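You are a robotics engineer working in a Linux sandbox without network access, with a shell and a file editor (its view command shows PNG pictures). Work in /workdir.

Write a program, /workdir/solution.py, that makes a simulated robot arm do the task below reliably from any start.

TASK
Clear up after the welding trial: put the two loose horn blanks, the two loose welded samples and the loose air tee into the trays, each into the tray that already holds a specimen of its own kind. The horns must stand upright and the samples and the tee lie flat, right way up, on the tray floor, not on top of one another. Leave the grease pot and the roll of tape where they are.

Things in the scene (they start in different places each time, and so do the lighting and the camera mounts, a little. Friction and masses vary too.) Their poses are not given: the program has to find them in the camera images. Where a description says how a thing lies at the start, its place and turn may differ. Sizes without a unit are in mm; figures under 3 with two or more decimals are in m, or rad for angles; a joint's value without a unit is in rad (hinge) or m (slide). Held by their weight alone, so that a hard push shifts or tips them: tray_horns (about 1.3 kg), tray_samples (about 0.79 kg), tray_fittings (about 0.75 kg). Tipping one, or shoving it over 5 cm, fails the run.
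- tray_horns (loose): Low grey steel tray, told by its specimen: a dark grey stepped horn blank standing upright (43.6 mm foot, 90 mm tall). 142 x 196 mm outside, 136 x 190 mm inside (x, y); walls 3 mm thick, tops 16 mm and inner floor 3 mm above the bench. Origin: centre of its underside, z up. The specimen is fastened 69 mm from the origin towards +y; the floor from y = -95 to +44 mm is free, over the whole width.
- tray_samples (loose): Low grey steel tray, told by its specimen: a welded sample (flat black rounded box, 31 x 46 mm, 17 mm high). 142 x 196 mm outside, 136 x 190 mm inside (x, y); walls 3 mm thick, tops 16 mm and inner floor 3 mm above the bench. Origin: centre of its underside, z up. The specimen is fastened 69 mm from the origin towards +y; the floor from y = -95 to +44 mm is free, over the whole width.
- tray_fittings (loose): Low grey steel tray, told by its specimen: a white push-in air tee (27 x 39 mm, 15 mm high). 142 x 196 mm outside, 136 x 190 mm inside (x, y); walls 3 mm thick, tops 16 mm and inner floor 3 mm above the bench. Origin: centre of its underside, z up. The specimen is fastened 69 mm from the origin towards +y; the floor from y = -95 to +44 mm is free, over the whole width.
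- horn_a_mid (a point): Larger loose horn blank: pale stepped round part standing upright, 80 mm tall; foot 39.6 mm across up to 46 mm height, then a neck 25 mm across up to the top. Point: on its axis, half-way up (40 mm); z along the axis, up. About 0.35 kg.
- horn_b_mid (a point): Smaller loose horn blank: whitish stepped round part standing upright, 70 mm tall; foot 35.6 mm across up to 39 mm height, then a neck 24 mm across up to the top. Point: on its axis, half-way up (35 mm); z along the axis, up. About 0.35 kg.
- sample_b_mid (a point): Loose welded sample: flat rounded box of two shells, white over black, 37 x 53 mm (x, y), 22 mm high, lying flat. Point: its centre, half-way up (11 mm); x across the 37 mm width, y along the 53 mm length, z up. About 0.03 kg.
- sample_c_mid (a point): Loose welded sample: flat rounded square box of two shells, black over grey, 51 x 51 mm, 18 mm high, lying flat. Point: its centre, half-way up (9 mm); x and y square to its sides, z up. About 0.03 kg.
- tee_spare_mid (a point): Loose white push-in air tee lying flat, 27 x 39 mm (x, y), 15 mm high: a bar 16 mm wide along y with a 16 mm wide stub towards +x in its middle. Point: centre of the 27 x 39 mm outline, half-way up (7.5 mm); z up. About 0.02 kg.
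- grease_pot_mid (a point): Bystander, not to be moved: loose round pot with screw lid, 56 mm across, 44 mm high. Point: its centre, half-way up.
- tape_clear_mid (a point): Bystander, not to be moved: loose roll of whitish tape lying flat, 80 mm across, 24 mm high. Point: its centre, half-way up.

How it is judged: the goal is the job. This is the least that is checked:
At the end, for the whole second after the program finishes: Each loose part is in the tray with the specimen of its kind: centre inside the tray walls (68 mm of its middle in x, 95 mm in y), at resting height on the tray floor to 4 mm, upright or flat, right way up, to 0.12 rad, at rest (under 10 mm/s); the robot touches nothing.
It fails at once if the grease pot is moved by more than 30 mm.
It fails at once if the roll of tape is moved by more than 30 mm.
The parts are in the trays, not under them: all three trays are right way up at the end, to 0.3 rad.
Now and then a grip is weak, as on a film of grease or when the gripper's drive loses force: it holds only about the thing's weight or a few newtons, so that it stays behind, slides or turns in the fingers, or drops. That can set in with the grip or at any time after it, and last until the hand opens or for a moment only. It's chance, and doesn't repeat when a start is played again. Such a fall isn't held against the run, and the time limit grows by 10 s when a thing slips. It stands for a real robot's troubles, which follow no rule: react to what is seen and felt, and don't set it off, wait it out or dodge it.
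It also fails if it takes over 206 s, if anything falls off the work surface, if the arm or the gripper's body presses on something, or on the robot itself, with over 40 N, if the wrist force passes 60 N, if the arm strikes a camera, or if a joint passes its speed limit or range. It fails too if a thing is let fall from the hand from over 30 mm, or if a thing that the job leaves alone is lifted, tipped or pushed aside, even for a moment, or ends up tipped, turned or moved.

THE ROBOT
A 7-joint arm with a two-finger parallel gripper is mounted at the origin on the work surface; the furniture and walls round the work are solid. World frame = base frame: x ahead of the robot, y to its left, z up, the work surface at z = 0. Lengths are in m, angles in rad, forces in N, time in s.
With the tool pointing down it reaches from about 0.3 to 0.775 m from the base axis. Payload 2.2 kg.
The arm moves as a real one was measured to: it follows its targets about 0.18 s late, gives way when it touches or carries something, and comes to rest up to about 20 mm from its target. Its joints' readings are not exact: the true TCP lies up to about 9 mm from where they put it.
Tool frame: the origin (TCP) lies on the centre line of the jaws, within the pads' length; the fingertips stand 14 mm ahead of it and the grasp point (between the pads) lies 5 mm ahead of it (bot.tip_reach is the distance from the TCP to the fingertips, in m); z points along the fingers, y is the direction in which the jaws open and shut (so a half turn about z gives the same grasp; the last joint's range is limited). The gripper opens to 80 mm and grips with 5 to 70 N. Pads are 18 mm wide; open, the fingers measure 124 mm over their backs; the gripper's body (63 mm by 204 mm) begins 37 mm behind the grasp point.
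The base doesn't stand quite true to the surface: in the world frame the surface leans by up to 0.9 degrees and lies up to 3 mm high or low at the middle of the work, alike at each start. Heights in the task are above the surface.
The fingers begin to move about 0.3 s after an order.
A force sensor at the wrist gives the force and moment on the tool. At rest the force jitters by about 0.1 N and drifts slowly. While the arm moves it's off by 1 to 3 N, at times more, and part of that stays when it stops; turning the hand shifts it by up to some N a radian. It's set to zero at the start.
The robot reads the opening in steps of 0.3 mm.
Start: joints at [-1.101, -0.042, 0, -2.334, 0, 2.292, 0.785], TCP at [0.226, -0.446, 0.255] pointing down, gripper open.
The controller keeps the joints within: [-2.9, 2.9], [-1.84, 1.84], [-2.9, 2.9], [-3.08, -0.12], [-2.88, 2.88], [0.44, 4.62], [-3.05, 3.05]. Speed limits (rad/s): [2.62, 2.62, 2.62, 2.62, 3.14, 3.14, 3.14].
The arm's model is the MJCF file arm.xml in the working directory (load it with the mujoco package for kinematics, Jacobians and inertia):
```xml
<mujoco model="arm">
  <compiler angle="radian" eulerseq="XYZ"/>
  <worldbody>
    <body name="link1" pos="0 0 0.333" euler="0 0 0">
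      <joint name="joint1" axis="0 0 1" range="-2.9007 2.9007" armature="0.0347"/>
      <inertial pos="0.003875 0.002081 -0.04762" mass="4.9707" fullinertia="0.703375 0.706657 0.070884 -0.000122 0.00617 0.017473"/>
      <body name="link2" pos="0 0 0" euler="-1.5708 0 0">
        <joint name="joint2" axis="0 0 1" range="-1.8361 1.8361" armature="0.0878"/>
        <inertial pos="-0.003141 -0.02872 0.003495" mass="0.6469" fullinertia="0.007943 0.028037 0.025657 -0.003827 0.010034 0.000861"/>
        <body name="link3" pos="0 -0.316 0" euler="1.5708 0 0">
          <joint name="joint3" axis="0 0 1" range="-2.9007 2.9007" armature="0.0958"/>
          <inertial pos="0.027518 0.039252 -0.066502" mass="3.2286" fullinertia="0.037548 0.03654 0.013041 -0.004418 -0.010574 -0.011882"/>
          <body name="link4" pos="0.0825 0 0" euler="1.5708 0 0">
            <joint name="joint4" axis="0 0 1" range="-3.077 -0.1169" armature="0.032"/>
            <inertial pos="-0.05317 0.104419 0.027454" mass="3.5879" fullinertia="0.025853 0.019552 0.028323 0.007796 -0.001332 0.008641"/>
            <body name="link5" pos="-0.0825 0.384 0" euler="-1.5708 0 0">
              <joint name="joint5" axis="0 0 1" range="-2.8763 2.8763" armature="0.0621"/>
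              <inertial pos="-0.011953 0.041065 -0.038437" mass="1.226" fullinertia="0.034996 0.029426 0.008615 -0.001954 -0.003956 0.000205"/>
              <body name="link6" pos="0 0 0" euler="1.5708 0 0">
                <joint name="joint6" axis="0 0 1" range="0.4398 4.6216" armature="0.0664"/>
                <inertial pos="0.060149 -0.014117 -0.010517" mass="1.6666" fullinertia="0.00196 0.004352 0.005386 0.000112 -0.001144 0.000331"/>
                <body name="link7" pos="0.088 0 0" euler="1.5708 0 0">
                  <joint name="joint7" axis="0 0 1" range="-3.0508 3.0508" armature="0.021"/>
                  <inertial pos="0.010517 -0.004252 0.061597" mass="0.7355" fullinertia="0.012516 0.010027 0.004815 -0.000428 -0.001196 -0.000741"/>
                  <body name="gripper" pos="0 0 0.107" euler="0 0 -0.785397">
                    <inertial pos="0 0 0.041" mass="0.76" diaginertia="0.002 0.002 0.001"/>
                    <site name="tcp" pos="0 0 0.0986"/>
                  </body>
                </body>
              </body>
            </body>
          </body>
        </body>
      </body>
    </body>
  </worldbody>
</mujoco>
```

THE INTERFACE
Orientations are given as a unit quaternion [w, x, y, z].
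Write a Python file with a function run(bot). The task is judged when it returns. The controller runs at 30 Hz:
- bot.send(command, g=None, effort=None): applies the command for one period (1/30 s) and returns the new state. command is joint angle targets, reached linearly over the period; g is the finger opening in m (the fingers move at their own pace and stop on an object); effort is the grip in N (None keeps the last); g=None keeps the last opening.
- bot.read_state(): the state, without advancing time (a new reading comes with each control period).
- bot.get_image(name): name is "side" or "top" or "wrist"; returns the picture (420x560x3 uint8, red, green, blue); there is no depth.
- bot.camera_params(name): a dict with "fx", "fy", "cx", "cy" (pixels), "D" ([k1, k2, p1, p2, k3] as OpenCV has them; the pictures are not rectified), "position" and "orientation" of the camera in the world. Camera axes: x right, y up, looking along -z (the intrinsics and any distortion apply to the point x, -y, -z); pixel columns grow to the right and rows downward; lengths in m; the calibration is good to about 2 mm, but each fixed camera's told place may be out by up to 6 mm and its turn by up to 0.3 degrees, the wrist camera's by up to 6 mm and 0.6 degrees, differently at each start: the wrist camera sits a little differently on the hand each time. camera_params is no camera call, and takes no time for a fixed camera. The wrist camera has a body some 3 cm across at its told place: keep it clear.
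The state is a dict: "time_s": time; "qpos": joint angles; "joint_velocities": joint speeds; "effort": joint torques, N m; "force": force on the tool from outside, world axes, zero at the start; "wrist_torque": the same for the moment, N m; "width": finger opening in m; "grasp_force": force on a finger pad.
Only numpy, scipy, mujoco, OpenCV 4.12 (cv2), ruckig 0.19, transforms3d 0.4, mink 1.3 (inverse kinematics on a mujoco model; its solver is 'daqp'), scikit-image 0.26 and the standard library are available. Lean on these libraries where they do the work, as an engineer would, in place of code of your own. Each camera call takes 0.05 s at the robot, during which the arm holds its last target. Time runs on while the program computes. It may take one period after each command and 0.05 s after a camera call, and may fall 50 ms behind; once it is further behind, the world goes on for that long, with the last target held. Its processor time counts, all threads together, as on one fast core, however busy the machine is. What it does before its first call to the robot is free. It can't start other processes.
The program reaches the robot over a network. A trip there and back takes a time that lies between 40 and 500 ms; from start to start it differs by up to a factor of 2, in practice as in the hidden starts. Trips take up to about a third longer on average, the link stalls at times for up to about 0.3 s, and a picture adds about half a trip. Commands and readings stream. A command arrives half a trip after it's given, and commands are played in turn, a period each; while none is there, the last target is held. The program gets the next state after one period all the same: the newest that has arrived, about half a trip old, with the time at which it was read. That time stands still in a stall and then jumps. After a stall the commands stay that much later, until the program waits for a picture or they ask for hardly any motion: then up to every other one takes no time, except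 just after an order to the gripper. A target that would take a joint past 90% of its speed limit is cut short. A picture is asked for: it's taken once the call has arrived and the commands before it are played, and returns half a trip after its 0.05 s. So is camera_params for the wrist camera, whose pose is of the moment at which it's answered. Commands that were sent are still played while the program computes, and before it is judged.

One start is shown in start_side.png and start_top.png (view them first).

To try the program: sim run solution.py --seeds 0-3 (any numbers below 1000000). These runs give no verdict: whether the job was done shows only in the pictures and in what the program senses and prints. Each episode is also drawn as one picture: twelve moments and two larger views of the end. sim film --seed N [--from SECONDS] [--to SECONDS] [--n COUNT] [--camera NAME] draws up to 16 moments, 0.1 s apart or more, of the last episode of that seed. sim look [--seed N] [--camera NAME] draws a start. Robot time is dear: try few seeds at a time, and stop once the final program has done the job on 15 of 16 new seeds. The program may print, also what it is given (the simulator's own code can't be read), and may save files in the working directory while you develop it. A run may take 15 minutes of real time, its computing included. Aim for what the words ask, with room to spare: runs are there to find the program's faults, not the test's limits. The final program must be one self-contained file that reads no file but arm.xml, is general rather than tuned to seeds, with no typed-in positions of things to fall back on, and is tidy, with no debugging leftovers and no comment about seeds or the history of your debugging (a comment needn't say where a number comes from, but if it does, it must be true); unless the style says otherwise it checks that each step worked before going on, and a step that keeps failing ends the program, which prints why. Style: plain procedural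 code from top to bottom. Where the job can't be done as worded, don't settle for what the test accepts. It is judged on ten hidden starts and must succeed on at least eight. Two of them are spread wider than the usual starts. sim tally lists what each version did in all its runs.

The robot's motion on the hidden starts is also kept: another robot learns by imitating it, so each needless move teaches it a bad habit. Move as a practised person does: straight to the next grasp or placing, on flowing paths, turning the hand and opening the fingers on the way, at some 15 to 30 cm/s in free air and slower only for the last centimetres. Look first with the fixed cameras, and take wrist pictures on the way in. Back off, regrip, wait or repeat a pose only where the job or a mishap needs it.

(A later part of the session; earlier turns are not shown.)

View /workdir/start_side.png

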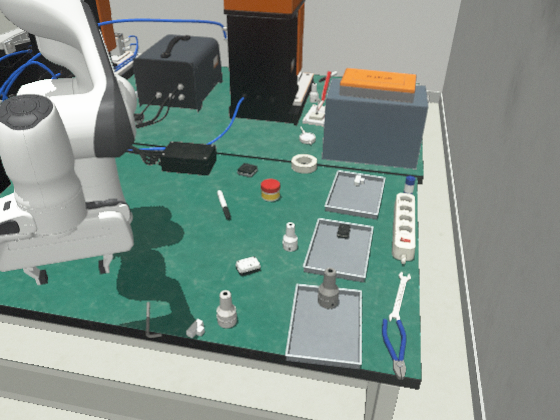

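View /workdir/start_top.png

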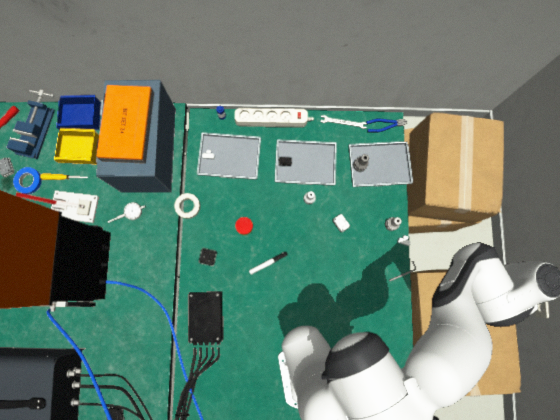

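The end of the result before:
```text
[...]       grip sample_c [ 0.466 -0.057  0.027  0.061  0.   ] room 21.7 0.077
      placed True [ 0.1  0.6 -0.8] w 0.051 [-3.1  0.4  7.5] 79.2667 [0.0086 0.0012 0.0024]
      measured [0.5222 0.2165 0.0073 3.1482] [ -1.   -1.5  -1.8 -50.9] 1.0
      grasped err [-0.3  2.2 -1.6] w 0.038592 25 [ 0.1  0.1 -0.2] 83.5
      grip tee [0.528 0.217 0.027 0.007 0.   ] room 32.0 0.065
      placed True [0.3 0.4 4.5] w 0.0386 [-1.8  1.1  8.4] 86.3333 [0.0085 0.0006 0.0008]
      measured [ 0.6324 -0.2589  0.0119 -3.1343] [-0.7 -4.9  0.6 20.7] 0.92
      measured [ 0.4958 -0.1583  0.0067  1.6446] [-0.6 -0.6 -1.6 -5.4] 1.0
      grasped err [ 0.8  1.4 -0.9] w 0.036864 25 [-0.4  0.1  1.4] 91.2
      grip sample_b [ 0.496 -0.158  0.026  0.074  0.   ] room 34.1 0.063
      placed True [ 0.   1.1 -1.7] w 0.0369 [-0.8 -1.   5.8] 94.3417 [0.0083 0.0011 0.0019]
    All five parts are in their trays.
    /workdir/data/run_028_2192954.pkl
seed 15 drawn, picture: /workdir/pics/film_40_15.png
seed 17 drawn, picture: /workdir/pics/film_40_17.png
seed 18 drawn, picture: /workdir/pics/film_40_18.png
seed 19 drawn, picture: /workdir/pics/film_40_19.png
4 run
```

```bash
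cd /workdir; sed -i "/^ *print('  /d" solution.py; sed -i 's/np.arange(1, 30), \[0, 0, CREEP/np.arange(1, 37), [0, 0, CREEP/' solution.py; sed -n 1,480p solution.py
```

```bash
cd /workdir; sed -n '481,900p' solution.py
```

```bash
cd /workdir; sed -n '901,$p' solution.py; awk 'length>120{print FNR": "length}' solution.py
```

```text
"""Clear up after the welding trial: each loose part goes into the tray with its kind of specimen.

The fixed cameras give the layout. Each part is then measured by the wrist camera on the way in,
gripped, carried low and set down by touch. A part that slips is looked for and picked up again.
Lengths are in m unless multiplied by MM or said to be in mm.
"""
import itertools
from types import SimpleNamespace as Record

import cv2
import mink
import mujoco
import numpy as np
import ruckig
from scipy.optimize import linear_sum_assignment
from scipy.spatial.transform import Rotation

cv2.setNumThreads(1)
MM = 1e-3
PERIOD = 1 / 30
SPEED = 0.27
CREEP = 0.03


class Stop(Exception):
    """The job cannot go on; the message says why."""


# ------------------------------------------------------------------ the things
# A thing's pose is [x, y, z, yaw] of the middle of its underside. For the cameras it has a shape,
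# a list of convex solids given by their vertices; a level ring among them is a mark on its top.
# For keeping clear of it, it has posts: rows of [x, y, radius, top].


def ring(size_x, size_y, corner, z, x=0.0):
    """Vertices of a level rounded rectangle, from sizes in mm."""
    angles = np.concatenate([np.linspace(0, np.pi / 2, 6) + k * np.pi / 2 for k in range(4)])
    centres = np.repeat([[1, 1], [-1, 1], [-1, -1], [1, -1]], 6, axis=0) * [size_x / 2 - corner, size_y / 2 - corner]
    xy = centres + [x, 0] + corner * np.c_[np.cos(angles), np.sin(angles)]
    return np.c_[xy, np.full(len(xy), z)] * MM


def block(size_x, size_y, height, corner, draft, x=0.0):
    """Vertices of a rounded box that narrows by the draft to its top and bottom, from sizes in mm."""
    levels = ((0.8 * draft, 0), (0, 0.4 * height), (0, 0.55 * height), (draft, height))
    return np.vstack([ring(size_x - 2 * inset, size_y - 2 * inset, corner - inset, z, x) for inset, z in levels])


def lathe(*levels):
    """Vertices of a round solid, from (diameter, height) pairs in mm."""
    return np.vstack([ring(d, d, d / 2, z) for d, z in levels])


def grip(yaw, span, depth, x=0.0, height=18.5, tilt=0.0, lift=17, aside=0):
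    """A way to hold a part, from sizes in mm: the hand's pose on it as it lies and as it is set
    down, the part's size across and along the pads, and how far it is lifted straight up. A grip
    that is moved aside along the pads is for tight spots."""
    hand = np.array([(x + aside * np.cos(yaw)) * MM, aside * np.sin(yaw) * MM, height * MM, yaw, tilt])
    return Record(hand=hand, setting=hand, span=span * MM, depth=(depth + 2 * abs(aside)) * MM, lift=lift * MM,
                  off_centre=bool(aside))


def horn(foot, shoulder, neck, height, tone=0.8):
    """An upright horn; the neck tapers a little, and its size is given where it is gripped."""
    shape = [lathe((foot, 0), (foot + 1.4, shoulder / 2), (foot + 1.4, shoulder - 12.5), (foot - 9, shoulder - 5.5)),
             lathe((neck + 2.4, shoulder - 5.5), (neck - 0.8, height - 1.2), (neck - 3.7, height))]
    posts = np.array([[0, 0, foot / 2, shoulder], [0, 0, neck / 2 + 1, height]]) * MM
    grips = [grip(yaw, neck, foot, height=shoulder + 19, lift=30) for yaw in np.arange(0, 2 * np.pi, np.pi / 8)]
    kind = Record(tray="horns", shape=shape + [lathe((0.385 * neck, height))], posts=posts, grips=grips, period=0,
                  tone=tone, effort=50, weight=3.4, speed=0.21)

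    # Toppled, it rests on its shoulder and on the tip of its neck, which points towards +x. It is
    # taken by the foot and laid in the open, in the plane of the arm; there it is gripped at a
    # slant and turned upright.
    pitch = np.arctan2((foot - neck + 2) / 2, height - shoulder + 12.5)
    tipped = [Rotation.from_euler("y", np.pi / 2 + pitch).apply(solid - [0, 0, height / 2 * MM]) for solid in shape]
    slant, along = np.pi / 4 + pitch / 2, shoulder + 17
    slanted = grip(np.pi, neck + 1, foot, along - height / 2, 20, -slant, lift=70)
    slanted.setting = np.array([0, 0, along * MM, 0, slant])
    level = [grip(yaw, foot - 1.5, height + 30, x - height / 2, foot / 2 + 8)
             for yaw in (0, np.pi) for x in (shoulder - 20, 14)]
    lying = {"shape": [solid - [0, 0, np.vstack(tipped)[:, 2].min()] for solid in tipped],
             "posts": np.array([[-height / 2 + 16, 0, foot / 2, foot + 4], [-4, 0, foot / 2 - 2, foot],
                                [height / 2 - 11, 0, neck / 2, neck + 4]]) * MM,
             "grips": level, "slanted": slanted, "period": 2 * np.pi, "effort": 70}
    kind.toppled = Record(**vars(kind) | lying)
    return kind


def flat_part(tray, shape, size, period, tone, x=0.0):
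    """A flat part; x is where it is gripped over its length."""
    size_x, size_y, height = size
    posts = np.array([[i * (size_x / 2 - 8), j * (size_y / 2 - 8), 8, height]
                      for i in (-1, 0, 1) for j in (-1, 0, 1)]) * MM
    grips = [grip(yaw, size_x, size_y, aside=aside) for yaw in (-np.pi / 2, np.pi / 2) for aside in (0, -6, 6)]
    grips += [grip(yaw, size_y, size_x + 2 * abs(x), x, aside=aside) for yaw in (0, np.pi) for aside in (0, -6, 6)]
    return Record(tray=tray, shape=shape, posts=posts, grips=grips, period=period, tone=tone, effort=25,
                  weight=0.3, speed=SPEED, toppled=None)


TEE_SHAPE = [block(16, 39, 15, 2, 0.7, x=-5.5), block(26, 16, 15, 2, 0.7, x=0.5)]
KINDS = {
    "horn_a": horn(39.6, 46, 23.3, 80),
    "horn_b": horn(35.6, 39, 21, 70),
    "sample_b": flat_part("samples", [block(36.6, 52.6, 22, 7.2, 2.3)], (37, 53, 22), np.pi, 0.95),
    "sample_c": flat_part("samples", [block(50.6, 50.6, 18, 7.6, 3)], (51, 51, 18), np.pi / 2, 0.4),
    "tee": flat_part("fittings", TEE_SHAPE, (27, 39, 15), 2 * np.pi, 0.95, x=-5.5),
}
SPECIMENS = {
    "horns": horn(43.6, 52, 26, 90, tone=0.55),
    "samples": flat_part("samples", [block(31, 46, 17, 6, 2)], (31, 46, 17), np.pi, 0.35),
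    "fittings": KINDS["tee"],
}
TRAY_SHAPE = [block(142, 196, 16, 1, 0)]
TRAY_HALF = np.array([71, 98]) * MM
TRAY_FLOOR = 3 * MM
TRAY_POSTS = np.array([[x, y, 1.5, 16] for x in (-69.5, 69.5) for y in np.linspace(-96.5, 96.5, 21)]
                      + [[x, y, 1.5, 16] for y in (-96.5, 96.5) for x in np.linspace(-60, 60, 13)]) * MM
SPECIMEN_SPOT = np.array([0, 69 * MM, TRAY_FLOOR])

# Limits of the work cell, which the hand keeps inside: fittings line the back of the bench, and
# equipment stands along its left side. No detour is made near the open right edge.
RIGHT_LIMIT = -0.25
CELL_LIMITS = np.array([[0.78, y, 0.01, 0.07] for y in np.arange(-0.02, 0.36, 0.02)]
                       + [[x, 0.47, 0.01, 0.20] for x in np.arange(0.52, 0.80, 0.02)]
                       + [[0.19, y, 0.01, 0.05] for y in np.arange(0.26, 0.42, 0.02)])


def turn(yaw):
    c, s = np.cos(yaw), np.sin(yaw)
    return np.array([[c, -s, 0], [s, c, 0], [0, 0, 1]])


def to_world(pose, points):
    return np.asarray(points) @ turn(pose[3]).T + pose[:3]


def to_local(pose, xy):
    return (xy - pose[:2]) @ turn(pose[3])[:2, :2]


def distance(pose, other):
    return np.linalg.norm(pose[:2] - other[:2])


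def posts_at(pose, posts):
    moved = to_world(pose, posts[:, [0, 1, 3]])
    return np.c_[moved[:, :2], posts[:, 2], moved[:, 2]]


def specimen_pose(tray):
    return np.r_[to_world(tray, SPECIMEN_SPOT), tray[3]]


def box_distance(xy, half):
    """Signed distance of points from a centred rectangle."""
    x, y = np.moveaxis(np.abs(xy) - half, -1, 0)
    return np.hypot(np.maximum(x, 0), np.maximum(y, 0)) + np.minimum(np.maximum(x, y), 0)


# ------------------------------------------------------------------ fitting shapes to pictures

# Coarse and fine blur in pixels, the faintest step in brightness that counts, and the extra weight
# of an edge against the mat.
FIXED_EDGES = Record(blurs=(1.0, 0.7), faint=0.03, mat_weight=1.0)
WRIST_EDGES = Record(blurs=(2.5, 1.2), faint=0.012, mat_weight=0.5)


def edge_field(channel, blur, floor):
    """Image gradient, scaled so that every clear edge peaks near 1 whatever its contrast."""
    smooth = cv2.GaussianBlur(channel, None, blur)
    gx, gy = (cv2.Sobel(smooth, cv2.CV_32F, dx, 1 - dx, scale=blur / 3) for dx in (1, 0))
    window = np.ones((2 * int(2 * blur) + 1,) * 2, np.uint8)
    peak = cv2.dilate(cv2.magnitude(gx, gy), window) + floor
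    return [gx / peak, gy / peak]


def make_view(image, lens, position, rotation, tuning):
    """A picture with its camera pose, its mask of the green mat, and its coarse and fine edges."""
    red, green, _ = cv2.split(image.astype(np.float32))
    tint = (green - red) / (green + red + 20)
    greenish = tint[::4, ::4][tint[::4, ::4] > 0.1]
    mat = np.clip((tint / (float(np.median(greenish)) if greenish.size else 0.3) - 0.2) / 0.5, 0, 1)
    light = np.sqrt((red + green) / 510)
    edges = [cv2.merge(edge_field(mat, blur, 0.2) + edge_field(light, blur, tuning.faint)) for blur in tuning.blurs]
    return Record(image=image, lens=lens, position=np.array(position), rotation=rotation,
                  mat=mat, light=light, edges=edges, mat_weight=tuning.mat_weight)


def camera_axes(lens):
    """Camera rotation with x right, y down and z ahead."""
    return Rotation.from_quat(np.roll(lens["orientation"], -1)).as_matrix() * [1, -1, -1]


def project(view, points):
    lens = view.lens
    local = (points - view.position) @ view.rotation
    xy = local[..., :2] / np.maximum(local[..., 2:], 0.01)
    k1, k2, _, _, k3 = lens["D"]
    r2 = np.minimum((xy ** 2).sum(-1, keepdims=True), 2.0)
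    return xy * (1 + r2 * (k1 + r2 * (k2 + r2 * k3))) * [lens["fx"], lens["fy"]] + [lens["cx"], lens["cy"]]


def sample(image, pixels):
    return cv2.remap(image, pixels.astype(np.float32), None, cv2.INTER_LINEAR)


def outline(view, shape, pose):
    """Points on the silhouette and the marks of a shape, and their outward normals in the picture."""
    pieces = []
    for solid in shape:
        corners = to_world(pose, solid)
        pixels = project(view, corners)
        hull = cv2.convexHull(pixels.astype(np.float32), returnPoints=False)[:, 0]
        hull = np.append(hull, hull[0])
        sides = np.diff(pixels[hull], axis=0)
        lengths = np.hypot(*sides.T) + 1e-9
        normals = sides[:, ::-1] * [1, -1] / lengths[:, None]
        is_mark = np.ptp(solid[:, 2]) == 0
        along = np.interp(np.linspace(0, lengths.sum(), 14 if is_mark else 48, endpoint=False),
                          np.r_[0, lengths.cumsum()], np.arange(len(hull)))
        side = along.astype(int)
        share = (along - side)[:, None]
        points = corners[hull[side]] * (1 - share) + corners[hull[side + 1]] * share
        pieces.append(Record(rim=np.c_[points, normals[side]], normals=normals, is_mark=is_mark,
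                             offsets=(normals * pixels[hull[:-1]]).sum(1)))
    for piece, other in itertools.permutations([piece for piece in pieces if not piece.is_mark], 2):
        outside = (project(view, piece.rim[:, :3]) @ other.normals.T - other.offsets).max(1) > 0
        piece.rim = piece.rim[outside]
    rim = np.vstack([piece.rim for piece in pieces])
    return rim[:, :3], rim[:, 3:].astype(np.float32)


def silhouette(view, shape, pose):
    mask = np.zeros(view.mat.shape, np.uint8)
    for solid in shape:
        cv2.fillConvexPoly(mask, cv2.convexHull(project(view, to_world(pose, solid)).round().astype(np.int32)), 1)
    return mask


def edge_strength(view, scale, pixels, normals):
    """How clearly an edge runs along outline points; it counts for more where the mat begins."""
    edges = sample(view.edges[scale], pixels)
    to_mat, shade = (edges[..., k] * normals[:, 0] + edges[..., k + 1] * normals[:, 1] for k in (0, 2))
    to_mat, shade = to_mat * np.abs(to_mat), shade * shade
    return np.maximum(to_mat, shade) + view.mat_weight * np.maximum(to_mat, 0)


def best_move(views, shape, pose, moves, scale):
    """Of the poses pose + moves, the one whose silhouette lies best on the edges, and its score."""
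    scores = np.zeros(len(moves))
    for view in views:
        points, normals = outline(view, shape, pose)
        pixels = project(view, points)
        swing = (points - pose[:3])[:, [1, 0, 2]] * [-1, 1, 0]
        slopes = np.array([project(view, points + MM * way) - pixels for way in (*np.eye(3), swing)]) / MM
        moved = pixels + (moves @ slopes.reshape(4, -1)).reshape(len(moves), -1, 2)
        scores += edge_strength(view, scale, moved, normals).mean(1)
    best = scores.argmax()
    return pose + moves[best], scores[best] / len(views)


def lattice(spans, counts):
    axes = [np.linspace(-span, span, n) if span else [0.0] for span, n in zip(spans, np.broadcast_to(counts, 4))]
    return np.stack(np.meshgrid(*axes), -1).reshape(-1, 4)


def search(views, shape, pose, reach, step, yaws, rise=0.0):
    """Coarse fit over the given yaws and the places within reach of the pose."""
    across = 2 * round(reach / step) + 1
    moves = lattice([reach, reach, rise, 0], [across, across, 3, 1])
    return max((best_move(views, shape, np.r_[pose[:3], yaw], moves, 0) for yaw in yaws), key=lambda fit: fit[1])


def refine(views, shape, pose, spans):
    """Fine fit on ever smaller lattices; the spans say how far x, y, z and yaw may move at first.
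    Changes of height run along the first view's line of sight."""
    sight = pose[:3] - views[0].position
    moves = lattice(spans, 5)
    moves[:, :2] += np.outer(moves[:, 2], sight[:2] / sight[2])
    for scale, shrink in ((0, 1), (1, 0.5), (1, 0.25), (1, 0.12)):
        pose, score = best_move(views, shape, pose, moves * shrink, scale)
    return pose, score


def support(view, shape, pose):
    """The share of a silhouette that lies on an edge in the picture."""
    points, normals = outline(view, shape, pose)
    pixels = project(view, points) + np.linspace(-1, 1, 3)[:, None, None] * normals
    return (edge_strength(view, 1, pixels, normals).max(0) > 0.2).mean()


def tone_error(view, kind, pose):
    """How far the brightness in the middle of a thing is from that of its kind."""
    spots = to_world(pose, lattice([5 * MM, 5 * MM, 0, 0], 3)[:, :3] + [0, 0, 15 * MM])
    return abs(np.median(sample(view.light, project(view, spots)[None])) - kind.tone)


def all_yaws(kind, step):
    return np.arange(0, kind.period, step) if kind.period else [0.0]


# ------------------------------------------------------------------ the layout, from the fixed cameras

GRID = 4 * MM
BENCH = np.stack(np.meshgrid(np.arange(0.20, 0.80, GRID), np.arange(-0.42, 0.52, GRID), indexing="ij"), -1)
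BENCH_MIDDLE = np.array([0.5, 0.0])
PLANE_DOUBT = np.array([12 * MM, 0.010, 0.012])  # how far a plane's value and its slopes may be from zero
PLANE_NOISE = 2 * MM
KERNEL = np.stack(np.meshgrid(*[np.arange(-35, 36) * GRID] * 2, indexing="ij"), -1)
KERNEL_RADIUS = np.linalg.norm(KERNEL, axis=-1)


def bench_map(view, image, height):
    """A picture redrawn on the grid of the bench, as if all it shows lay at the given height."""
    return sample(image, project(view, np.dstack([BENCH, np.full(BENCH.shape[:2], height)])))


def match(mask, inside, around):
    """The mean of a mask inside a figure less its mean around it, for each place on the bench."""
    kernel = inside / inside.sum() - around / around.sum()
    return cv2.filter2D(mask.astype(np.float32), -1, kernel, borderType=cv2.BORDER_CONSTANT)


def peaks(response, count=1, spacing=0.0):
    """Grid cells of the highest peaks that lie at least the spacing apart."""
    response, cells = response.copy(), []
    for _ in range(count):
        cells.append(np.unravel_index(response.argmax(), response.shape))
        response[np.linalg.norm(BENCH - BENCH[cells[-1]], axis=-1) < spacing] = -np.inf
    return cells


def find_trays(top):
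    """Poses of the three grey rectangles, each but for a half turn."""
    red, green, _ = cv2.split(bench_map(top, top.image, 10 * MM).astype(np.float32))
    grey = (np.abs(red - green) < 0.08 * (red + green)) & (green > 50)
    yaws = np.arange(-np.pi / 2, np.pi / 2, 0.1)
    depths = (box_distance(KERNEL @ turn(yaw)[:2, :2], TRAY_HALF) for yaw in yaws)
    responses = np.array([match(grey, depth < 0, (depth > 0) & (depth < 12 * MM)) for depth in depths])
    poses = []
    for cell in peaks(responses.max(0), 3, 0.14):
        near = yaws[responses[:, cell[0], cell[1]].argmax()] + np.linspace(-0.12, 0.12, 7)
        pose, _ = search([top], TRAY_SHAPE, np.r_[BENCH[cell], 0, 0], 12 * MM, 3 * MM, near)
        pose, score = refine([top], TRAY_SHAPE, pose, [3 * MM, 3 * MM, 0, 0.03])
        if score < 0.45:
            raise Stop("the top camera does not show three trays")
        poses.append(pose)
    return poses


def align_side_camera(side, trays):
    """Move the side camera so that it sees the trays where the top camera does."""
    offsets = []
    for tray in trays:
        seen, _ = search([side], TRAY_SHAPE, tray, 27 * MM, 3 * MM, [tray[3]])
        seen, _ = refine([side], TRAY_SHAPE, seen, [3 * MM, 3 * MM, 0, 0])
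        offsets.append(tray[:3] - seen[:3])
    side.position += np.median(offsets, 0)


def name_trays(top, side, trays):
    """Tray poses by the kind of specimen, turned so that the specimen lies towards +y."""
    scores, poses = np.full((3, 3), -np.inf), {}
    for (i, tray), (j, kind), flip in itertools.product(enumerate(trays), enumerate(SPECIMENS.values()), (0, np.pi)):
        pose = tray + [0, 0, 0, flip]
        spot = specimen_pose(pose)
        score = sum(search([view], kind.shape, spot, 6 * MM, 1.5 * MM, [spot[3]])[1] for view in (top, side))
        score -= tone_error(top, kind, spot)
        if score > scores[i, j]:
            scores[i, j], poses[i, j] = score, pose
    return {list(SPECIMENS)[j]: poses[i, j] for i, j in zip(*linear_sum_assignment(-scores))}


def find_bystanders(top):
    """Posts for the grease pot, found by its red lid, and for the pale ring of the tape."""
    radius = KERNEL_RADIUS
    red, green, _ = cv2.split(bench_map(top, top.image, 44 * MM).astype(np.float32))
    lid = match(red > 1.6 * green + 20, radius < 27 * MM, abs(radius - 36 * MM) < GRID)
    roll = match(bench_map(top, top.light * (1 - top.mat), 24 * MM), abs(radius - 32 * MM) < 6 * MM,
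                 (radius < 18 * MM) | (abs(radius - 48 * MM) < GRID))
    return np.array([[*BENCH[peaks(lid)[0]], 30 * MM, 44 * MM], [*BENCH[peaks(roll)[0]], 42 * MM, 24 * MM]])


def find_parts(top, side, trays, bystanders):
    """The loose parts: each kind is tried on each spot where both cameras miss the mat."""
    solid = np.minimum(*(1 - bench_map(view, view.mat, 12 * MM) for view in (top, side)))
    for tray in trays.values():
        solid[box_distance(to_local(tray, BENCH), TRAY_HALF) < 6 * MM] = 0
    for x, y, radius, _ in bystanders:
        solid[np.linalg.norm(BENCH - [x, y], axis=-1) < radius + 4 * MM] = 0
    blobs = match(solid, KERNEL_RADIUS < 15 * MM, abs(KERNEL_RADIUS - 37 * MM) < GRID)
    blobs[BENCH[..., 0] > max(tray[0] for tray in trays.values()) + 0.05] = 0
    spots = [np.r_[BENCH[cell], 0, 0] for cell in peaks(blobs, 8, 45 * MM)]
    fits = [[search([top, side], kind.shape, spot, 9 * MM, 3 * MM, all_yaws(kind, 0.35), 4 * MM) for spot in spots]
            for kind in KINDS.values()]
    scores = np.array([[score - 0.5 * tone_error(top, kind, pose) for pose, score in row]
                       for kind, row in zip(KINDS.values(), fits)])
    parts = []
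    for (name, kind), row, j in zip(KINDS.items(), fits, linear_sum_assignment(-scores)[1]):
        pose, score = refine([top, side], kind.shape, row[j][0], [2 * MM, 2 * MM, 2 * MM, 0.2 * bool(kind.period)])
        if score < 0.35:
            raise Stop(f"the fixed cameras do not show {name}")
        parts.append(Record(name=name, kind=kind, pose=pose * [1, 1, 0, 1], measured=False, done=False, failed=[]))
    return parts


def fixed_view(bot, name):
    image, lens = bot.get_image(name), bot.camera_params(name)
    return make_view(image, lens, lens["position"], camera_axes(lens), FIXED_EDGES)


def survey(bot):
    top, side = fixed_view(bot, "top"), fixed_view(bot, "side")
    rectangles = find_trays(top)
    align_side_camera(side, rectangles)
    trays = name_trays(top, side, rectangles)
    bystanders = find_bystanders(top)
    return Record(views={"top": top, "side": side}, trays=trays, bystanders=bystanders,
                  parts=find_parts(top, side, trays, bystanders),
                  heights=[], bench=np.zeros(3), offsets=[], warp=np.zeros((3, 2)))


def plane_terms(xy):
    return np.r_[1, xy - BENCH_MIDDLE]


def fit_plane(rows):
    """Value and slopes over the bench from rows of [plane terms, measurements] / noise, held near zero."""
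    rows = np.array(rows)
    return np.linalg.solve(rows[:, :3].T @ rows[:, :3] + np.diag(PLANE_DOUBT ** -2), rows[:, :3].T @ rows[:, 3:])


def bench_height(scene, xy):
    return plane_terms(xy) @ scene.bench


def rough_poses(scene):
    """The poses that only the fixed cameras have given."""
    return [*scene.trays.values(), *(part.pose for part in scene.parts if not part.measured)]


def note_height(scene, xy, z):
    """Refit the plane of the bench, as the arm's readings have it, with one more measured height."""
    scene.heights.append(np.r_[plane_terms(xy), z] / PLANE_NOISE)
    scene.bench = fit_plane(scene.heights)[:, 0]
    for pose in rough_poses(scene):
        pose[2] = bench_height(scene, pose[:2])


def note_offset(scene, xy, offset):
    """Correct the layout by how far a close-up puts a part from where it was expected."""
    scene.offsets.append(np.r_[plane_terms(xy), offset + plane_terms(xy) @ scene.warp] / PLANE_NOISE)
    before, scene.warp = scene.warp, fit_plane(scene.offsets)
    for pose in [*rough_poses(scene), *scene.bystanders]:
        pose[:2] += plane_terms(pose[:2]) @ (scene.warp - before)


def to_trays(scene, xy):
    """The distance to the nearest tray; negative inside one."""
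    return np.min([box_distance(to_local(tray, xy), TRAY_HALF) for tray in scene.trays.values()], 0)


def floor_height(scene, xy):
    """The height of the bench or, inside a tray, of its floor."""
    return bench_height(scene, xy) + TRAY_FLOOR * (to_trays(scene, xy) < 0)


def is_toppled(part):
    return part.kind is not KINDS[part.name]


def obstacles(scene, but=None):
    """Posts for everything on the bench but one part."""
    posts = [CELL_LIMITS] + [post + [0, 0, 0, bench_height(scene, post[:2])] for post in scene.bystanders]
    for name, tray in scene.trays.items():
        posts += [posts_at(tray, TRAY_POSTS), posts_at(specimen_pose(tray), SPECIMENS[name].posts)]
    return np.vstack(posts + [posts_at(part.pose, part.kind.posts) for part in scene.parts if part is not but])
```

```text
def find_stray(bot, scene, part):
    """Find a part that has strayed, upright or toppled, by what has changed since the survey."""
    terms = plane_terms(part.pose[:2])
    views, changes = [], []
    for name, before in scene.views.items():
        view = fixed_view(bot, name)
        view.position = before.position + np.r_[terms @ scene.warp, terms @ scene.bench]
        difference = cv2.absdiff(*(cv2.GaussianBlur(image, None, 0.8) for image in (view.image, before.image)))
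        change = (difference.max(2) > 14) & (view.mat < 0.5)
        if not part.measured:
            change = view.mat < 0.5
        for other in scene.parts:
            if other.measured and other is not part:
                change &= cv2.dilate(silhouette(view, other.kind.shape, other.pose), np.ones((5, 5), np.uint8)) == 0
        views.append(view)
        changes.append(change.astype(np.float32))

    def agreement(kind, pose):
        shares = []
        for view, change in zip(views, changes):
            mask = silhouette(view, kind.shape, pose)
            around = cv2.dilate(mask, np.ones((13, 13), np.uint8)) > mask
            shares.append(change[mask > 0].sum() / (mask.sum() + change[around].sum() + 1))
        return np.mean(shares)

    changed = sum(bench_map(view, change, terms @ scene.bench + 15 * MM) for view, change in zip(views, changes))
    blobs = match(changed, KERNEL_RADIUS < 15 * MM, abs(KERNEL_RADIUS - 60 * MM) < GRID)
    blobs -= np.linalg.norm(BENCH - part.pose[:2], axis=-1) * (3 if part.measured else 30)
    fits = []
    for cell, kind in itertools.product(peaks(blobs, 4, 20 * MM), (KINDS[part.name], KINDS[part.name].toppled)):
        if kind:
            spot = np.r_[BENCH[cell], floor_height(scene, BENCH[cell]) + 2 * MM, 0]
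            for yaw in all_yaws(kind, 0.26):
                pose, score = search(views, kind.shape, spot, 21 * MM, 3 * MM, [yaw], 4 * MM)
                fits.append((0.5 * score + agreement(kind, pose), kind, pose))
    _, kind, pose = max(fits, key=lambda fit: fit[0])
    pose, _ = refine(views, kind.shape, pose, [2 * MM, 2 * MM, 2 * MM, 0.15 * bool(kind.period)])
    if agreement(kind, pose) < 0.3:
        raise Stop(f"{part.name} is lost from sight")
    part.kind, part.pose, part.failed = kind, np.r_[pose[:2], floor_height(scene, pose[:2]), pose[3]], []


# ------------------------------------------------------------------ the arm
# A hand pose is [x, y, z, yaw, tilt] of the TCP; the tilt is about the line of the jaws.

MODEL = mujoco.MjModel.from_xml_path("arm.xml")
DATA = mujoco.MjData(MODEL)

# The arm's compliance and joint friction, fitted to its logged motion.
JOINT_STIFFNESS = np.diag([40, 30, 50, 25, 35, 25, 10])
JOINT_DAMPING = np.diag([4, 6, 5, 5, 3, 2, 1])
FLANGE_STIFFNESS = np.diag([400, 400, 400, 15, 15, 15])
FLANGE_DAMPING = np.diag([37, 37, 37, 2, 2, 2])
FRICTION = np.array([0.7, 1.05, 0.5, 0.9, 0.25, 0.52, 0.5])
TORQUE_BIAS = np.array([-0.2, -1.2, 0, 0.93, 0, -0.15, 0])


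def hand_rotation(pose):
    return Rotation.from_euler("ZY", pose[3:]).as_matrix() * [1, -1, -1]


def tcp_frame(qpos):
    DATA.qpos[:] = qpos
    mujoco.mj_kinematics(MODEL, DATA)
    return DATA.site("tcp").xpos.copy(), DATA.site("tcp").xmat.reshape(3, 3).copy()


def tcp(arm):
    return tcp_frame(arm.state["qpos"])[0]


def start_arm(bot):
    state, lens = bot.read_state(), bot.camera_params("wrist")
    position, rotation = tcp_frame(state["qpos"])
    posture = mink.PostureTask(MODEL, cost=[0, 0, 0.04, 0, 0.06, 0, 0])
    posture.set_target(np.zeros(7))
    home = np.r_[position, np.arctan2(rotation[1, 0], rotation[0, 0]), 0]
    return Record(bot=bot, state=state, pose=home, home=home,
                  stride=np.zeros(5), joints=mink.Configuration(MODEL, state["qpos"]),
                  tasks=[mink.FrameTask("tcp", "site", 3.0, 0.3), posture],
                  limits=[mink.ConfigurationLimit(MODEL, min_distance_from_limits=0.06)],
                  velocity=np.zeros(7), sliding=np.zeros(7), load=0.0,
                  opening=0.08, effort=25, lens=lens, mount_errors=[],
                  mount=(rotation.T @ (lens["position"] - position), rotation.T @ camera_axes(lens)))


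def step(arm, pose):
    """Send one period of motion; the pose is reached a period later. The target leads the wanted
    joint angles by as much as the arm gives under its damping, inertia, friction and load."""
    qpos = arm.joints.q
    target = mink.SE3.from_rotation_and_translation(mink.SO3.from_matrix(hand_rotation(pose)), pose[:3])
    arm.tasks[0].set_target(target)
    for _ in range(2):
        arm.joints.integrate_inplace(mink.solve_ik(arm.joints, arm.tasks, 1.0, "daqp", 1e-4, limits=arm.limits), 1.0)
    onward = (arm.joints.q - qpos) / PERIOD
    velocity, acceleration = (onward + arm.velocity) / 2, np.clip((onward - arm.velocity) / PERIOD, -6, 6)
    arm.sliding = np.clip(arm.sliding + velocity * PERIOD / 0.002, -1, 1)
    arm.velocity, arm.stride, arm.pose = onward, pose - arm.pose, pose

    DATA.qpos[:] = qpos
    mujoco.mj_forward(MODEL, DATA)
    jacobian, torque = np.zeros((6, 7)), np.zeros(7)
    mujoco.mj_jacBody(MODEL, DATA, jacobian[:3], jacobian[3:], MODEL.body("gripper").id)
    mujoco.mj_mulM(MODEL, DATA, torque, acceleration)
    torque += (JOINT_DAMPING + jacobian.T @ FLANGE_DAMPING @ jacobian) @ velocity
    torque += FRICTION * arm.sliding + TORQUE_BIAS + jacobian[2] * arm.load
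    lead = np.linalg.solve(JOINT_STIFFNESS + jacobian.T @ FLANGE_STIFFNESS @ jacobian, torque)
    arm.state = arm.bot.send(qpos + lead, arm.opening, arm.effort)


def follow(arm, path, trouble=None):
    """Run along a path. If trouble(arm) turns true or the hand bumps, brake and return False."""
    for pose in path:
        step(arm, pose)
        if np.linalg.norm(arm.state["force"]) > 18 and arm.stride[2] <= 0 or (trouble and trouble(arm)):
            while np.abs(arm.stride[:3]).max() > 1.5 * MM:
                step(arm, arm.pose + 0.7 * arm.stride)
            return False
    return True


def ease_off(arm):
    """Stop pressing: take the height at which the hand is held up as the wanted one."""
    arm.joints.update(arm.state["qpos"])
    arm.pose = np.r_[tcp(arm), arm.pose[3:]]
    arm.velocity, arm.sliding = np.zeros(7), np.zeros(7)


def wait_for(arm, condition, seconds):
    """Hold the pose until condition(state) is true; return whether it came true in time."""
    deadline = arm.state["time_s"] + seconds
    while arm.state["time_s"] < deadline:
        step(arm, arm.pose)
        if condition(arm.state):
            return True
    return False


def pad_shape(width):
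    """The two dark finger pads in the tool frame."""
    section = ((-0.5, -3.8), (7.7, -3.8), (-0.5, 11.2), (9, 11.0))
    corners = np.array([[x, y, z] for x in (-8.6, 8.6) for y, z in section] + [[8.6, 8.8, -3.6]]) * MM
    return [(corners + [0, width / 2, 0]) * [1, side, 1] for side in (-1, 1)]


def wrist_view(arm):
    """A wrist picture. Where the finger pads appear in it tells how the camera sits on the hand."""
    follow(arm, [arm.pose] * 2)
    image = arm.bot.get_image("wrist")
    arm.state = arm.bot.read_state()
    view = make_view(image, arm.lens, *arm.mount, WRIST_EDGES)
    fingers_still = abs(arm.state["width"] - arm.opening) < 1.5 * MM
    if not arm.mount_errors or fingers_still and len(arm.mount_errors) < 3:
        shade_only = Record(**vars(view) | {"edges": [edges * np.float32([0, 0, 1, 1]) for edges in view.edges]})
        pads = pad_shape(arm.state["width"])
        seen, _ = best_move([shade_only], pads, np.zeros(4), lattice([7 * MM] * 3 + [0], 11), 0)
        arm.mount_errors.append(-refine([shade_only], pads, seen, [2 * MM] * 3 + [0])[0][:3])
    position, rotation = tcp_frame(arm.state["qpos"])
    view.position = position + rotation @ (view.position + np.median(arm.mount_errors, 0))
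    view.rotation = rotation @ view.rotation
    return view


# ------------------------------------------------------------------ paths
# For keeping clear, the hand and what it holds are bars that lie along the line of the jaws:
# rows of [ahead of the TCP, above the TCP, half length, radius].

ROOM = 15 * MM
FUNNEL = 5
REACH = 0.76
YAW_RANGE = (-2.15, 3.7)


def hand_bars(opening):
    finger = opening / 2 / MM
    fingers = [[0, -14, finger + 5, 10], [0, 4, finger + 13, 11]]
    body = [[x, z, 92, 10] for x, z in ((-22, 32), (0, 32), (22, 32), (-22, 60), (22, 60), (-22, 90), (22, 90))]
    camera = [[48, 70, 8, 15], [70, 58, 8, 18]]
    wrist = [[0, 115, 0, 50], [0, 220, 0, 120]]
    return np.array(fingers + body + camera + wrist) * MM


def part_bars(kind, hold, sag=0.0):
    """The underside of a held part, lowered by as much as it may have slid in the fingers."""
    below, tilt = hold.setting[2] + sag, hold.setting[4]
    if kind.tray == "horns":
        return np.array([[below * np.sin(tilt), -below * np.cos(tilt), 0, hold.depth / 2]])
    edge = hold.depth / 2 - 8 * MM
    return np.array([[x, -below, hold.span / 2 - 8 * MM, 8 * MM] for x in (-edge, 0, edge)])


def gaps(poses, bars, posts):
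    """Level and upright gaps between bars and posts, as arrays over pose, bar and post."""
    extent = 0.32 if poses[:, 4].any() else 0.18
    near = (np.abs(posts[:, :2] - poses[:, :2].mean(0)) < np.ptp(poses[:, :2], axis=0) + extent).all(1)
    poses, bars, posts = (array.astype(np.float32) for array in (poses, bars, posts[near]))
    x, y, z, yaw, tilt = poses.T[:, :, None]
    dx, dy = posts[:, 0] - x, posts[:, 1] - y
    ahead, aside = dx * np.cos(yaw) + dy * np.sin(yaw), np.abs(dy * np.cos(yaw) - dx * np.sin(yaw))
    bar_ahead = bars[:, 0] * np.cos(tilt) + bars[:, 1] * np.sin(tilt)
    bar_bottom = z + bars[:, 1] * np.cos(tilt) - bars[:, 0] * np.sin(tilt) - bars[:, 3] * np.abs(np.sin(tilt))
    ahead, aside = ahead[:, None] - bar_ahead[..., None], np.maximum(aside[:, None] - bars[:, 2, None], 0)
    return np.sqrt(ahead ** 2 + aside ** 2) - bars[:, 3, None] - posts[:, 2], bar_bottom[..., None] - posts[:, 3]


def clearance(poses, bars, posts):
    return np.maximum(*gaps(poses, bars, posts)).min((1, 2), initial=1.0)


def needed_height(poses, bars, posts):
    """The height at which the TCP has room over all that is under or near the hand, for each pose."""
    level, upright = gaps(poses, bars, posts)
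    return poses[:, 2] + ROOM - np.where(level < ROOM, upright, 1.0).min((1, 2), initial=1.0)


def profile(distance, speed, acceleration, end_speed=0.0):
    """Distance covered after each period of a smooth run from rest."""
    if distance < 0.1 * MM:
        return np.array([distance])
    request, trajectory = ruckig.InputParameter(1), ruckig.Trajectory(1)
    request.target_position, request.target_velocity = [distance], [end_speed if distance > 5 * MM else 0.0]
    request.max_velocity, request.max_acceleration, request.max_jerk = [speed], [acceleration], [6 * acceleration]
    ruckig.Ruckig(1).calculate(request, trajectory)
    times = np.linspace(0, trajectory.duration, int(np.ceil(trajectory.duration / PERIOD)) + 1)[1:]
    return np.array([trajectory.at_time(time)[0][0] for time in times])


def crossing(start, goal, bow, speed):
    """The level part of a move, bowed sideways by the given share of its length, turning on the way."""
    change = goal - start
    length = max(np.hypot(*change[:2]) * (1 + 2.7 * bow ** 2), speed * (abs(change[3]) / 1.5 + abs(change[4]) / 0.8), MM)
    share = profile(length, speed, 0.8)[:, None] / length
    return start + share * change * [1, 1, 0, 1, 1] + 4 * bow * share * (1 - share) * [-change[1], change[0], 0, 0, 0]


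def plan(start, goal, bars, posts, lift=0.0, drop=0.0, end_speed=0.0, bows=(0.0,), speed=SPEED):
    """A flowing path: rising, crossing and sinking overlap as far as the obstacles allow.

    The first stretch `lift` goes straight up and the last stretch `drop` straight down.
    """
    options = []
    for bow in bows:
        level = crossing(start, goal, bow, speed)
        need = needed_height(level, bars, posts)
        cost = len(level) * PERIOD * SPEED + 4 * max(need.max(), start[2] + lift) + 0.02 * abs(bow)
        strays = np.hypot(*level[:, :2].T).max() > REACH or level[:, 1].min() < min(start[1], goal[1], RIGHT_LIMIT) - MM
        options.append((cost + strays, level, need))
    _, level, need = min(options, key=lambda option: option[0])
    leaving = np.maximum(need, start[2] + lift if lift else -np.inf)
    arriving = np.maximum(need, goal[2] + drop)
    height = max(start[2], leaving.max(), arriving.max())
    covered = np.linalg.norm((level - start) * [1, 1, 0, 0.1, 0.1], axis=1)
    left = np.linalg.norm((level - goal) * [1, 1, 0, 0.1, 0.1], axis=1)
    leaving = np.minimum(leaving, start[2] + FUNNEL * covered)
    arriving = np.minimum(arriving, goal[2] + FUNNEL * left)
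    glide = (height - goal[2]) / (0.7 * len(level) * PERIOD) if arriving.max() <= goal[2] + MM else np.inf
    up = start[2] + profile(height - start[2], 0.22, 0.9)
    down = height - profile(height - goal[2], np.clip(glide, 0.04, min(speed, 0.16)), 0.45, end_speed)

    def delayed(values, first, delay, count):
        return np.concatenate([np.repeat([first], delay, 0), values, np.repeat([values[-1]], count, 0)])[:count]

    count = len(level)
    wait = next(n for n in itertools.count() if (delayed(up, 0, 0, n + count)[n:] > leaving - 3 * MM).all())
    sink = next(n for n in itertools.count(max(len(up) - 6, wait + count - len(down), 0))
                if (delayed(down, height, n, wait + count)[wait:] > arriving - 3 * MM).all())
    count = max(sink + len(down), wait + count, len(up))
    path = delayed(level, start, wait, count)
    path[:, 2] = delayed(up, 0, 0, count) + delayed(down, height, sink, count) - height
    return path


def within_reach(poses):
    """Wrap the yaws of hand poses into the range of the last joint; return which poses can be reached."""
    bearing, radius = np.arctan2(poses[:, 1], poses[:, 0]), np.hypot(poses[:, 0], poses[:, 1])
    relative = (poses[:, 3] - bearing - YAW_RANGE[0]) % (2 * np.pi) + YAW_RANGE[0]
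    poses[:, 3] = bearing + relative
    return (relative < YAW_RANGE[1]) & (radius > 0.25) & (radius < REACH)


# ------------------------------------------------------------------ picking and placing

LOOK_RISE = 70 * MM
FINGER_ROOM = 26 * MM
RELEASE_ROOM = 12 * MM
SAG = 9 * MM
TOUCH = 3.5
EMPTY = 6 * MM
MAX_TRIES = 10
# Where in each tray its first and second part should go, in mm.
SLOTS = {"horns": [(30, -54), (-30, -54)], "samples": [(0, -58), (0, 3)], "fittings": [(0, -25), (0, -25)]}


def hand_on(pose, hold):
    return np.r_[to_world(pose, hold.hand[:3]), pose[3] + hold.hand[3], hold.hand[4]]


def turned_up(pose, hold):
    """The hand's pose once it has stood a toppled horn up, on the spot where it gripped it."""
    return pose + np.r_[0, 0, hold.setting[2] - hold.hand[2], 0, hold.setting[4] - hold.hand[4]]


def room_to_stand_up(kind, lying, posts):
    """The room around the hand and the horn while a horn in each of the lying poses is stood up."""
    hold = kind.slanted
    poses = np.array([hand_on(pose, hold) for pose in lying])
    bars = np.vstack([hand_bars(hold.span + FINGER_ROOM), [0, 0, 0, hold.depth]])
    return np.minimum(clearance(poses, bars, posts), clearance(turned_up(poses, hold), bars, posts))


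def choose_grip(arm, scene, part):
    """The grip with the most room around the hand and the least turning, avoiding those that have
    failed. In a tight spot the fingers open less widely. None if the hand cannot get at the part."""
    posts, grips = obstacles(scene, part), part.kind.grips
    if is_toppled(part):
        radial = abs(np.sin(part.pose[3] - np.arctan2(part.pose[1], part.pose[0]))) < 0.2
        in_the_open = to_trays(scene, part.pose[:2]) > 0.025 and 0.41 < np.hypot(*part.pose[:2]) < 0.55
        if radial and in_the_open and room_to_stand_up(part.kind, [part.pose], posts)[0] > 4 * MM:
            grips = [part.kind.slanted]
    options = []
    for hold, spare in itertools.product(grips, (FINGER_ROOM, RELEASE_ROOM)):
        pose, opening = hand_on(part.pose, hold)[None], min(hold.span + spare, 0.08)
        bars = hand_bars(opening)
        if within_reach(pose)[0] and clearance(pose, bars[2:], posts)[0] > MM:
            room = clearance(pose, bars, posts)[0]
            cost = 2 * MM * abs(pose[0, 3] - arm.pose[3]) + 0.1 * hold.span - min(room, 20 * MM)
            cost += 0.05 * (room < 5 * MM) + 0.02 * (spare < FINGER_ROOM) + 0.02 * hold.off_centre
            cost += 0.06 * sum(np.array_equal(hand, hold.hand) for hand in part.failed)
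            options.append((cost, Record(**vars(hold), pose=pose[0], opening=opening, room=room)))
    return min(options, key=lambda option: option[0], default=(0, None))[1]


def choose_clearing(arm, scene, part, hold):
    """The hand's pose for setting a horn down in the open, in the plane of the arm."""
    lying = np.array([[radius * np.cos(bearing), radius * np.sin(bearing), 0, bearing + flip]
                      for radius in (0.44, 0.47, 0.50) for bearing in np.arange(-0.4, 0.6, 0.04) for flip in (0, np.pi)])
    lying[:, 2] = [bench_height(scene, xy) for xy in lying[:, :2]]
    poses, posts = np.array([hand_on(pose, hold) for pose in lying]), obstacles(scene, part)
    possible = within_reach(poses) & (to_trays(scene, lying[:, :2]) > 0.045)
    room = clearance(poses, np.vstack([hand_bars(hold.opening), part_bars(part.kind, hold)]), posts)
    if is_toppled(part):
        room = np.minimum(room, room_to_stand_up(part.kind, lying, posts))
    travel = np.linalg.norm(poses[:, :2] - arm.pose[:2], axis=1) + 0.05 * np.abs(poses[:, 3] - arm.pose[3])
    return poses[(0.03 * travel - np.minimum(room, 25 * MM) + ~possible).argmin()]


def choose_place(arm, scene, part, hold):
    """The hand's pose for setting a part down with room around it, leaving space for its fellow."""
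    tray = scene.trays[part.kind.tray]
    taken = sum(other is not part and box_distance(to_local(tray, other.pose[:2]), TRAY_HALF) < 0 for other in scene.parts)
    wanted = np.array(SLOTS[part.kind.tray][min(taken, 1)]) * MM
    spots = np.array([[x, y, TRAY_FLOOR + hold.setting[2]]
                      for x in np.arange(-40, 41, 10) * MM for y in np.arange(-70, 25, 4) * MM])
    yaws = tray[3] + np.arange(0, 2 * np.pi, np.pi / 4 if part.kind.tray == "horns" else np.pi / 2)
    poses = np.vstack([np.c_[to_world(tray, spots), np.full((len(spots), 2), [yaw, 0])] for yaw in yaws])
    reachable = within_reach(poses)
    bars = np.vstack([hand_bars(hold.span + RELEASE_ROOM), part_bars(part.kind, hold)])
    room = clearance(poses, bars, obstacles(scene, part))
    astray = np.tile(np.linalg.norm(spots[:, :2] - wanted, axis=1), len(yaws))
    best = (0.15 * astray + 2 * MM * np.abs(poses[:, 3] - arm.pose[3]) - np.minimum(room, 14 * MM) + ~reachable).argmin()
    return poses[best]


def fit_closely(view, kind, pose):
    turns = bool(kind.period)
    pose, _ = refine([view], kind.shape, pose, [3 * MM, 3 * MM, 6 * MM, 0.15 * turns])
    return refine([view], kind.shape, pose, [MM, MM, 3 * MM, 0.03 * turns])[0]


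def measure(view, kind, guess, reach, rise):
    """The pose of a part that lies within reach of the guess in a wrist picture, or None."""
    yaws = guess[3] + np.array([-0.25, 0, 0.25] if kind.period else [0])
    pose = fit_closely(view, kind, search([view], kind.shape, guess + [0, 0, rise, 0], reach, 1.5 * MM, yaws, rise)[0])
    return pose if support(view, kind.shape, pose) > 0.64 else None


def approach(arm, scene, part, hold):
    """Go to just above a part, turning the hand and setting the fingers on the way."""
    bars, posts = hand_bars(hold.opening), obstacles(scene)
    pose = np.r_[hold.pose[:2], hold.pose[2] + LOOK_RISE, hold.pose[3], 0]
    pose[2] = max(pose[2], needed_height(pose[None], bars, posts)[0])
    path = plan(arm.pose, pose, bars, posts)
    clear = np.argmax(path[:, 2] > min(arm.pose[2] + 25 * MM, path[:, 2].max() - MM))
    risen = follow(arm, path[:clear])
    arm.opening = hold.opening
    if not (risen and follow(arm, path[clear:])):
        raise Stop(f"the hand bumped into something on its way to {part.name}")


def look(arm, scene, part, reach):
    """Measure a part with the wrist camera; return whether it is there."""
    view = wrist_view(arm)
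    seen = measure(view, part.kind, part.pose, reach, 6 * MM * part.measured)
    if seen is None:
        return False
    if not part.measured:
        note_height(scene, seen[:2], seen[2])
    floor = floor_height(scene, seen[:2])
    if not part.measured or seen[2] < floor + 5 * MM:
        sight = seen[:3] - view.position
        seen[:3] += sight * (floor - seen[2]) / sight[2]
    if not part.measured:
        part.measured = True
        note_offset(scene, seen[:2], seen[:2] - part.pose[:2])
    part.pose = seen
    if part.name == "sample_b" and tone_error(view, part.kind, seen) > 0.45:
        raise Stop(f"{part.name} lies upside down")
    return True


def step_aside(arm, scene):
    """Go back to the start, where the arm is out of the fixed cameras' way."""
    if not follow(arm, plan(arm.pose, arm.home, hand_bars(arm.opening), obstacles(scene), lift=40 * MM)):
        raise Stop("the hand bumped into something while stepping aside")


def lies_in_its_tray(scene, part):
    """Whether a part is the right way up on the floor of its tray, resting on nothing else."""
    tray, own, others = scene.trays[part.kind.tray], posts_at(part.pose, part.kind.posts), obstacles(scene, part)
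    apart = np.linalg.norm(own[:, None, :2] - others[:, :2], axis=-1) - own[:, None, 2] - others[:, 2]
```

```text
    return (not is_toppled(part) and box_distance(to_local(tray, part.pose[:2]), TRAY_HALF) < 0
            and part.pose[2] < floor_height(scene, part.pose[:2]) + 3 * MM and apart.min() > 3 * MM)


def open_fingers(arm, opening):
    enough = min(arm.state["width"] + 4 * MM, opening - MM)
    arm.opening = opening
    if not wait_for(arm, lambda state: state["width"] > enough, 3.0):
        raise Stop("the fingers do not open")


def grasp(arm, scene, part, hold):
    """Come down on a part and close the fingers. Return whether they hold something of its size."""
    if abs(arm.state["width"] - hold.opening) > 3 * MM:
        arm.opening = hold.opening
        wait_for(arm, lambda state: abs(state["width"] - hold.opening) < 3 * MM, 1.5)
    goal = hold.pose
    path = plan(arm.pose, goal, hand_bars(arm.opening), obstacles(scene), drop=35 * MM,
                speed=SPEED if hold.room > 3 * MM else 0.04)
    free = arm.state["force"][2]

    def blocked(arm):
        return arm.state["force"][2] > free + 6

    arrived = follow(arm, path[:-5], blocked)
    if arrived:
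        arm.opening, arm.effort = 0.0, part.kind.effort
        arrived = follow(arm, path[-5:], blocked)
    if not arrived:
        ease_off(arm)
        follow(arm, [arm.pose + [0, 0, rise, 0, 0] for rise in (0.5 * MM, MM, 1.5 * MM)])
    if arrived or arm.pose[2] - arm.bot.tip_reach < part.pose[2] + part.kind.posts[:, 3].max() - 3 * MM < arm.pose[2] + 5 * MM:
        arm.opening, arm.effort = 0.0, part.kind.effort
        wait_for(arm, lambda state: state["width"] < hold.span - 6 * MM
                 or state["width"] < hold.span + 3 * MM and state["grasp_force"] > 0.5 * arm.effort, 1.8)
        if abs(arm.state["width"] - hold.span) < 6 * MM:
            return True
    part.failed.append(hold.hand)
    open_fingers(arm, hold.opening)
    return False


def carry(arm, scene, part, hold, goal):
    """Take the held part to the goal and lower it until it touches.

    Return whether it got there, and the last state in which the fingers had it.
    """
    def slipped(arm):
        states.append(arm.state)
        return arm.state["width"] < width - 4 * MM

    def landed(arm):
        early = tcp(arm)[2] > goal[2] + 4 * MM
        return slipped(arm) or arm.state["force"][2] > hanging + TOUCH * (2 if early else 1)

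    width, states = arm.state["width"], [arm.state]
    bars = np.vstack([hand_bars(hold.span), part_bars(part.kind, hold, SAG)])
    path = plan(arm.pose, goal + [0, 0, 6 * MM, 0, 0], bars, obstacles(scene, part),
                hold.lift, 15 * MM, CREEP, (0.0, -0.12, 0.12, -0.25, 0.25), part.kind.speed)
    creep = path[-1] - np.outer(np.arange(1, 37), [0, 0, CREEP * PERIOD, 0, 0])
    remaining = np.linalg.norm((path - goal) * [1, 1, 1, 0.1, 0.1], axis=1)
    last = max(np.flatnonzero(remaining > 30 * MM).max(initial=0), path[:, 2].argmax())
    arm.load = part.kind.weight
    arrived = follow(arm, path[:last], slipped)
    if arrived:
        hanging = np.median([state["force"][2] for state in states[len(states) // 2:]])
        follow(arm, np.vstack([path[last:], creep]), landed)
    arm.load = 0.0
    if arrived and not slipped(arm):
        return True, arm.state
    return False, list(itertools.takewhile(lambda state: abs(state["width"] - width) < 1.5 * MM, states))[-1]


def place(arm, scene, part, hold, goal):
    """Put the held part down at the goal. Return whether all felt as it should; if not, the
    part's pose is where to look for it."""
    gripped_at = tcp(arm)[2] - part.pose[2]
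    for _ in range(MAX_TRIES):
        arrived, state = carry(arm, scene, part, hold, goal)
        if arrived or wait_for(arm, lambda state: state["width"] < EMPTY, 0.9):
            break
    else:
        raise Stop(f"{part.name} cannot be carried to its place")

    position, rotation = tcp_frame(state["qpos"])
    yaw = np.arctan2(rotation[1, 0], rotation[0, 0]) - hold.setting[3]
    xy = (position - turn(yaw) @ hold.setting[:3])[:2]
    if hold.hand[4]:
        part.kind = KINDS[part.name]
    part.pose = np.r_[xy, floor_height(scene, xy), yaw]
    if not arrived:
        return False
    ease_off(arm)
    open_fingers(arm, min(state["width"] + RELEASE_ROOM, 0.08))
    floor = position[2] - gripped_at
    if hold.hand[4] or abs(state["width"] - hold.span) > 1.6 * MM or abs(floor - part.pose[2]) > 6 * MM:
        return False
    if state["grasp_force"] > 0.5 * arm.effort:
        note_height(scene, xy, floor - part.pose[2] + bench_height(scene, xy))
    return True


def make_way(arm, scene, part):
    """Move the horn that keeps the hand from a part out into the open."""
    for other in scene.parts:
        if other is not part and other.kind.tray == "horns" and distance(other.pose, part.pose) < 0.13:
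            hold = choose_grip(arm, scene, other)
            if hold:
                approach(arm, scene, other, hold)
                other.done = False
                if look(arm, scene, other, 30 * MM) and (hold := choose_grip(arm, scene, other)):
                    if grasp(arm, scene, other, hold):
                        place(arm, scene, other, hold, choose_clearing(arm, scene, other, hold))
                return
    raise Stop(f"the hand cannot get at {part.name}")


def put_away(arm, scene, part):
    just_found = False
    for _ in range(MAX_TRIES):
        hold = choose_grip(arm, scene, part)
        if not hold:
            make_way(arm, scene, part)
            continue
        approach(arm, scene, part, hold)

        # What the fixed cameras have just found is there, even if too faint for the wrist camera.
        if not look(arm, scene, part, 15 * MM if just_found else 30 * MM) and not just_found:
            print(f"{part.name} is not where it should be; looking with the fixed cameras")
            step_aside(arm, scene)
            find_stray(arm.bot, scene, part)
            just_found = part.measured = True
            if not lies_in_its_tray(scene, part) or choose_grip(arm, scene, part):
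                continue
        just_found = False
        if lies_in_its_tray(scene, part):
            return

        hold = choose_grip(arm, scene, part)
        if not (hold and grasp(arm, scene, part, hold)):
            print(f"{part.name} was not gripped; trying again")
            continue
        if is_toppled(part):
            goal = turned_up(hold.pose, hold) if hold.hand[4] else choose_clearing(arm, scene, part, hold)
            place(arm, scene, part, hold, goal)
            continue
        if place(arm, scene, part, hold, choose_place(arm, scene, part, hold)):
            return
        print(f"{part.name} may not be in its place; looking again")
        for other in scene.parts:
            other.done = other.done and distance(other.pose, part.pose) > 0.09
    raise Stop(f"{part.name} is still not in its tray after {MAX_TRIES} tries")


def run(bot):
    try:
        scene = survey(bot)
        arm = start_arm(bot)
        # The tall horns go first, so that the hand has room to come down on the flat parts.
        while waiting := [part for part in scene.parts if not part.done]:
            part = min(waiting, key=lambda part: (part.kind.tray != "horns", distance(part.pose, arm.pose)))
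            put_away(arm, scene, part)
            part.done = True
        bars, posts, clear = hand_bars(arm.opening), obstacles(scene), arm.pose.copy()
        clear[2] = max(clear[2], needed_height(clear[None], bars, posts)[0] + ROOM)
        follow(arm, [*plan(arm.pose, clear, bars, posts), clear, clear])
        print("All five parts are in their trays.")
    except Stop as reason:
        print("Stopped:", reason)
711: 121
816: 121
830: 123
840: 121
932: 127
```

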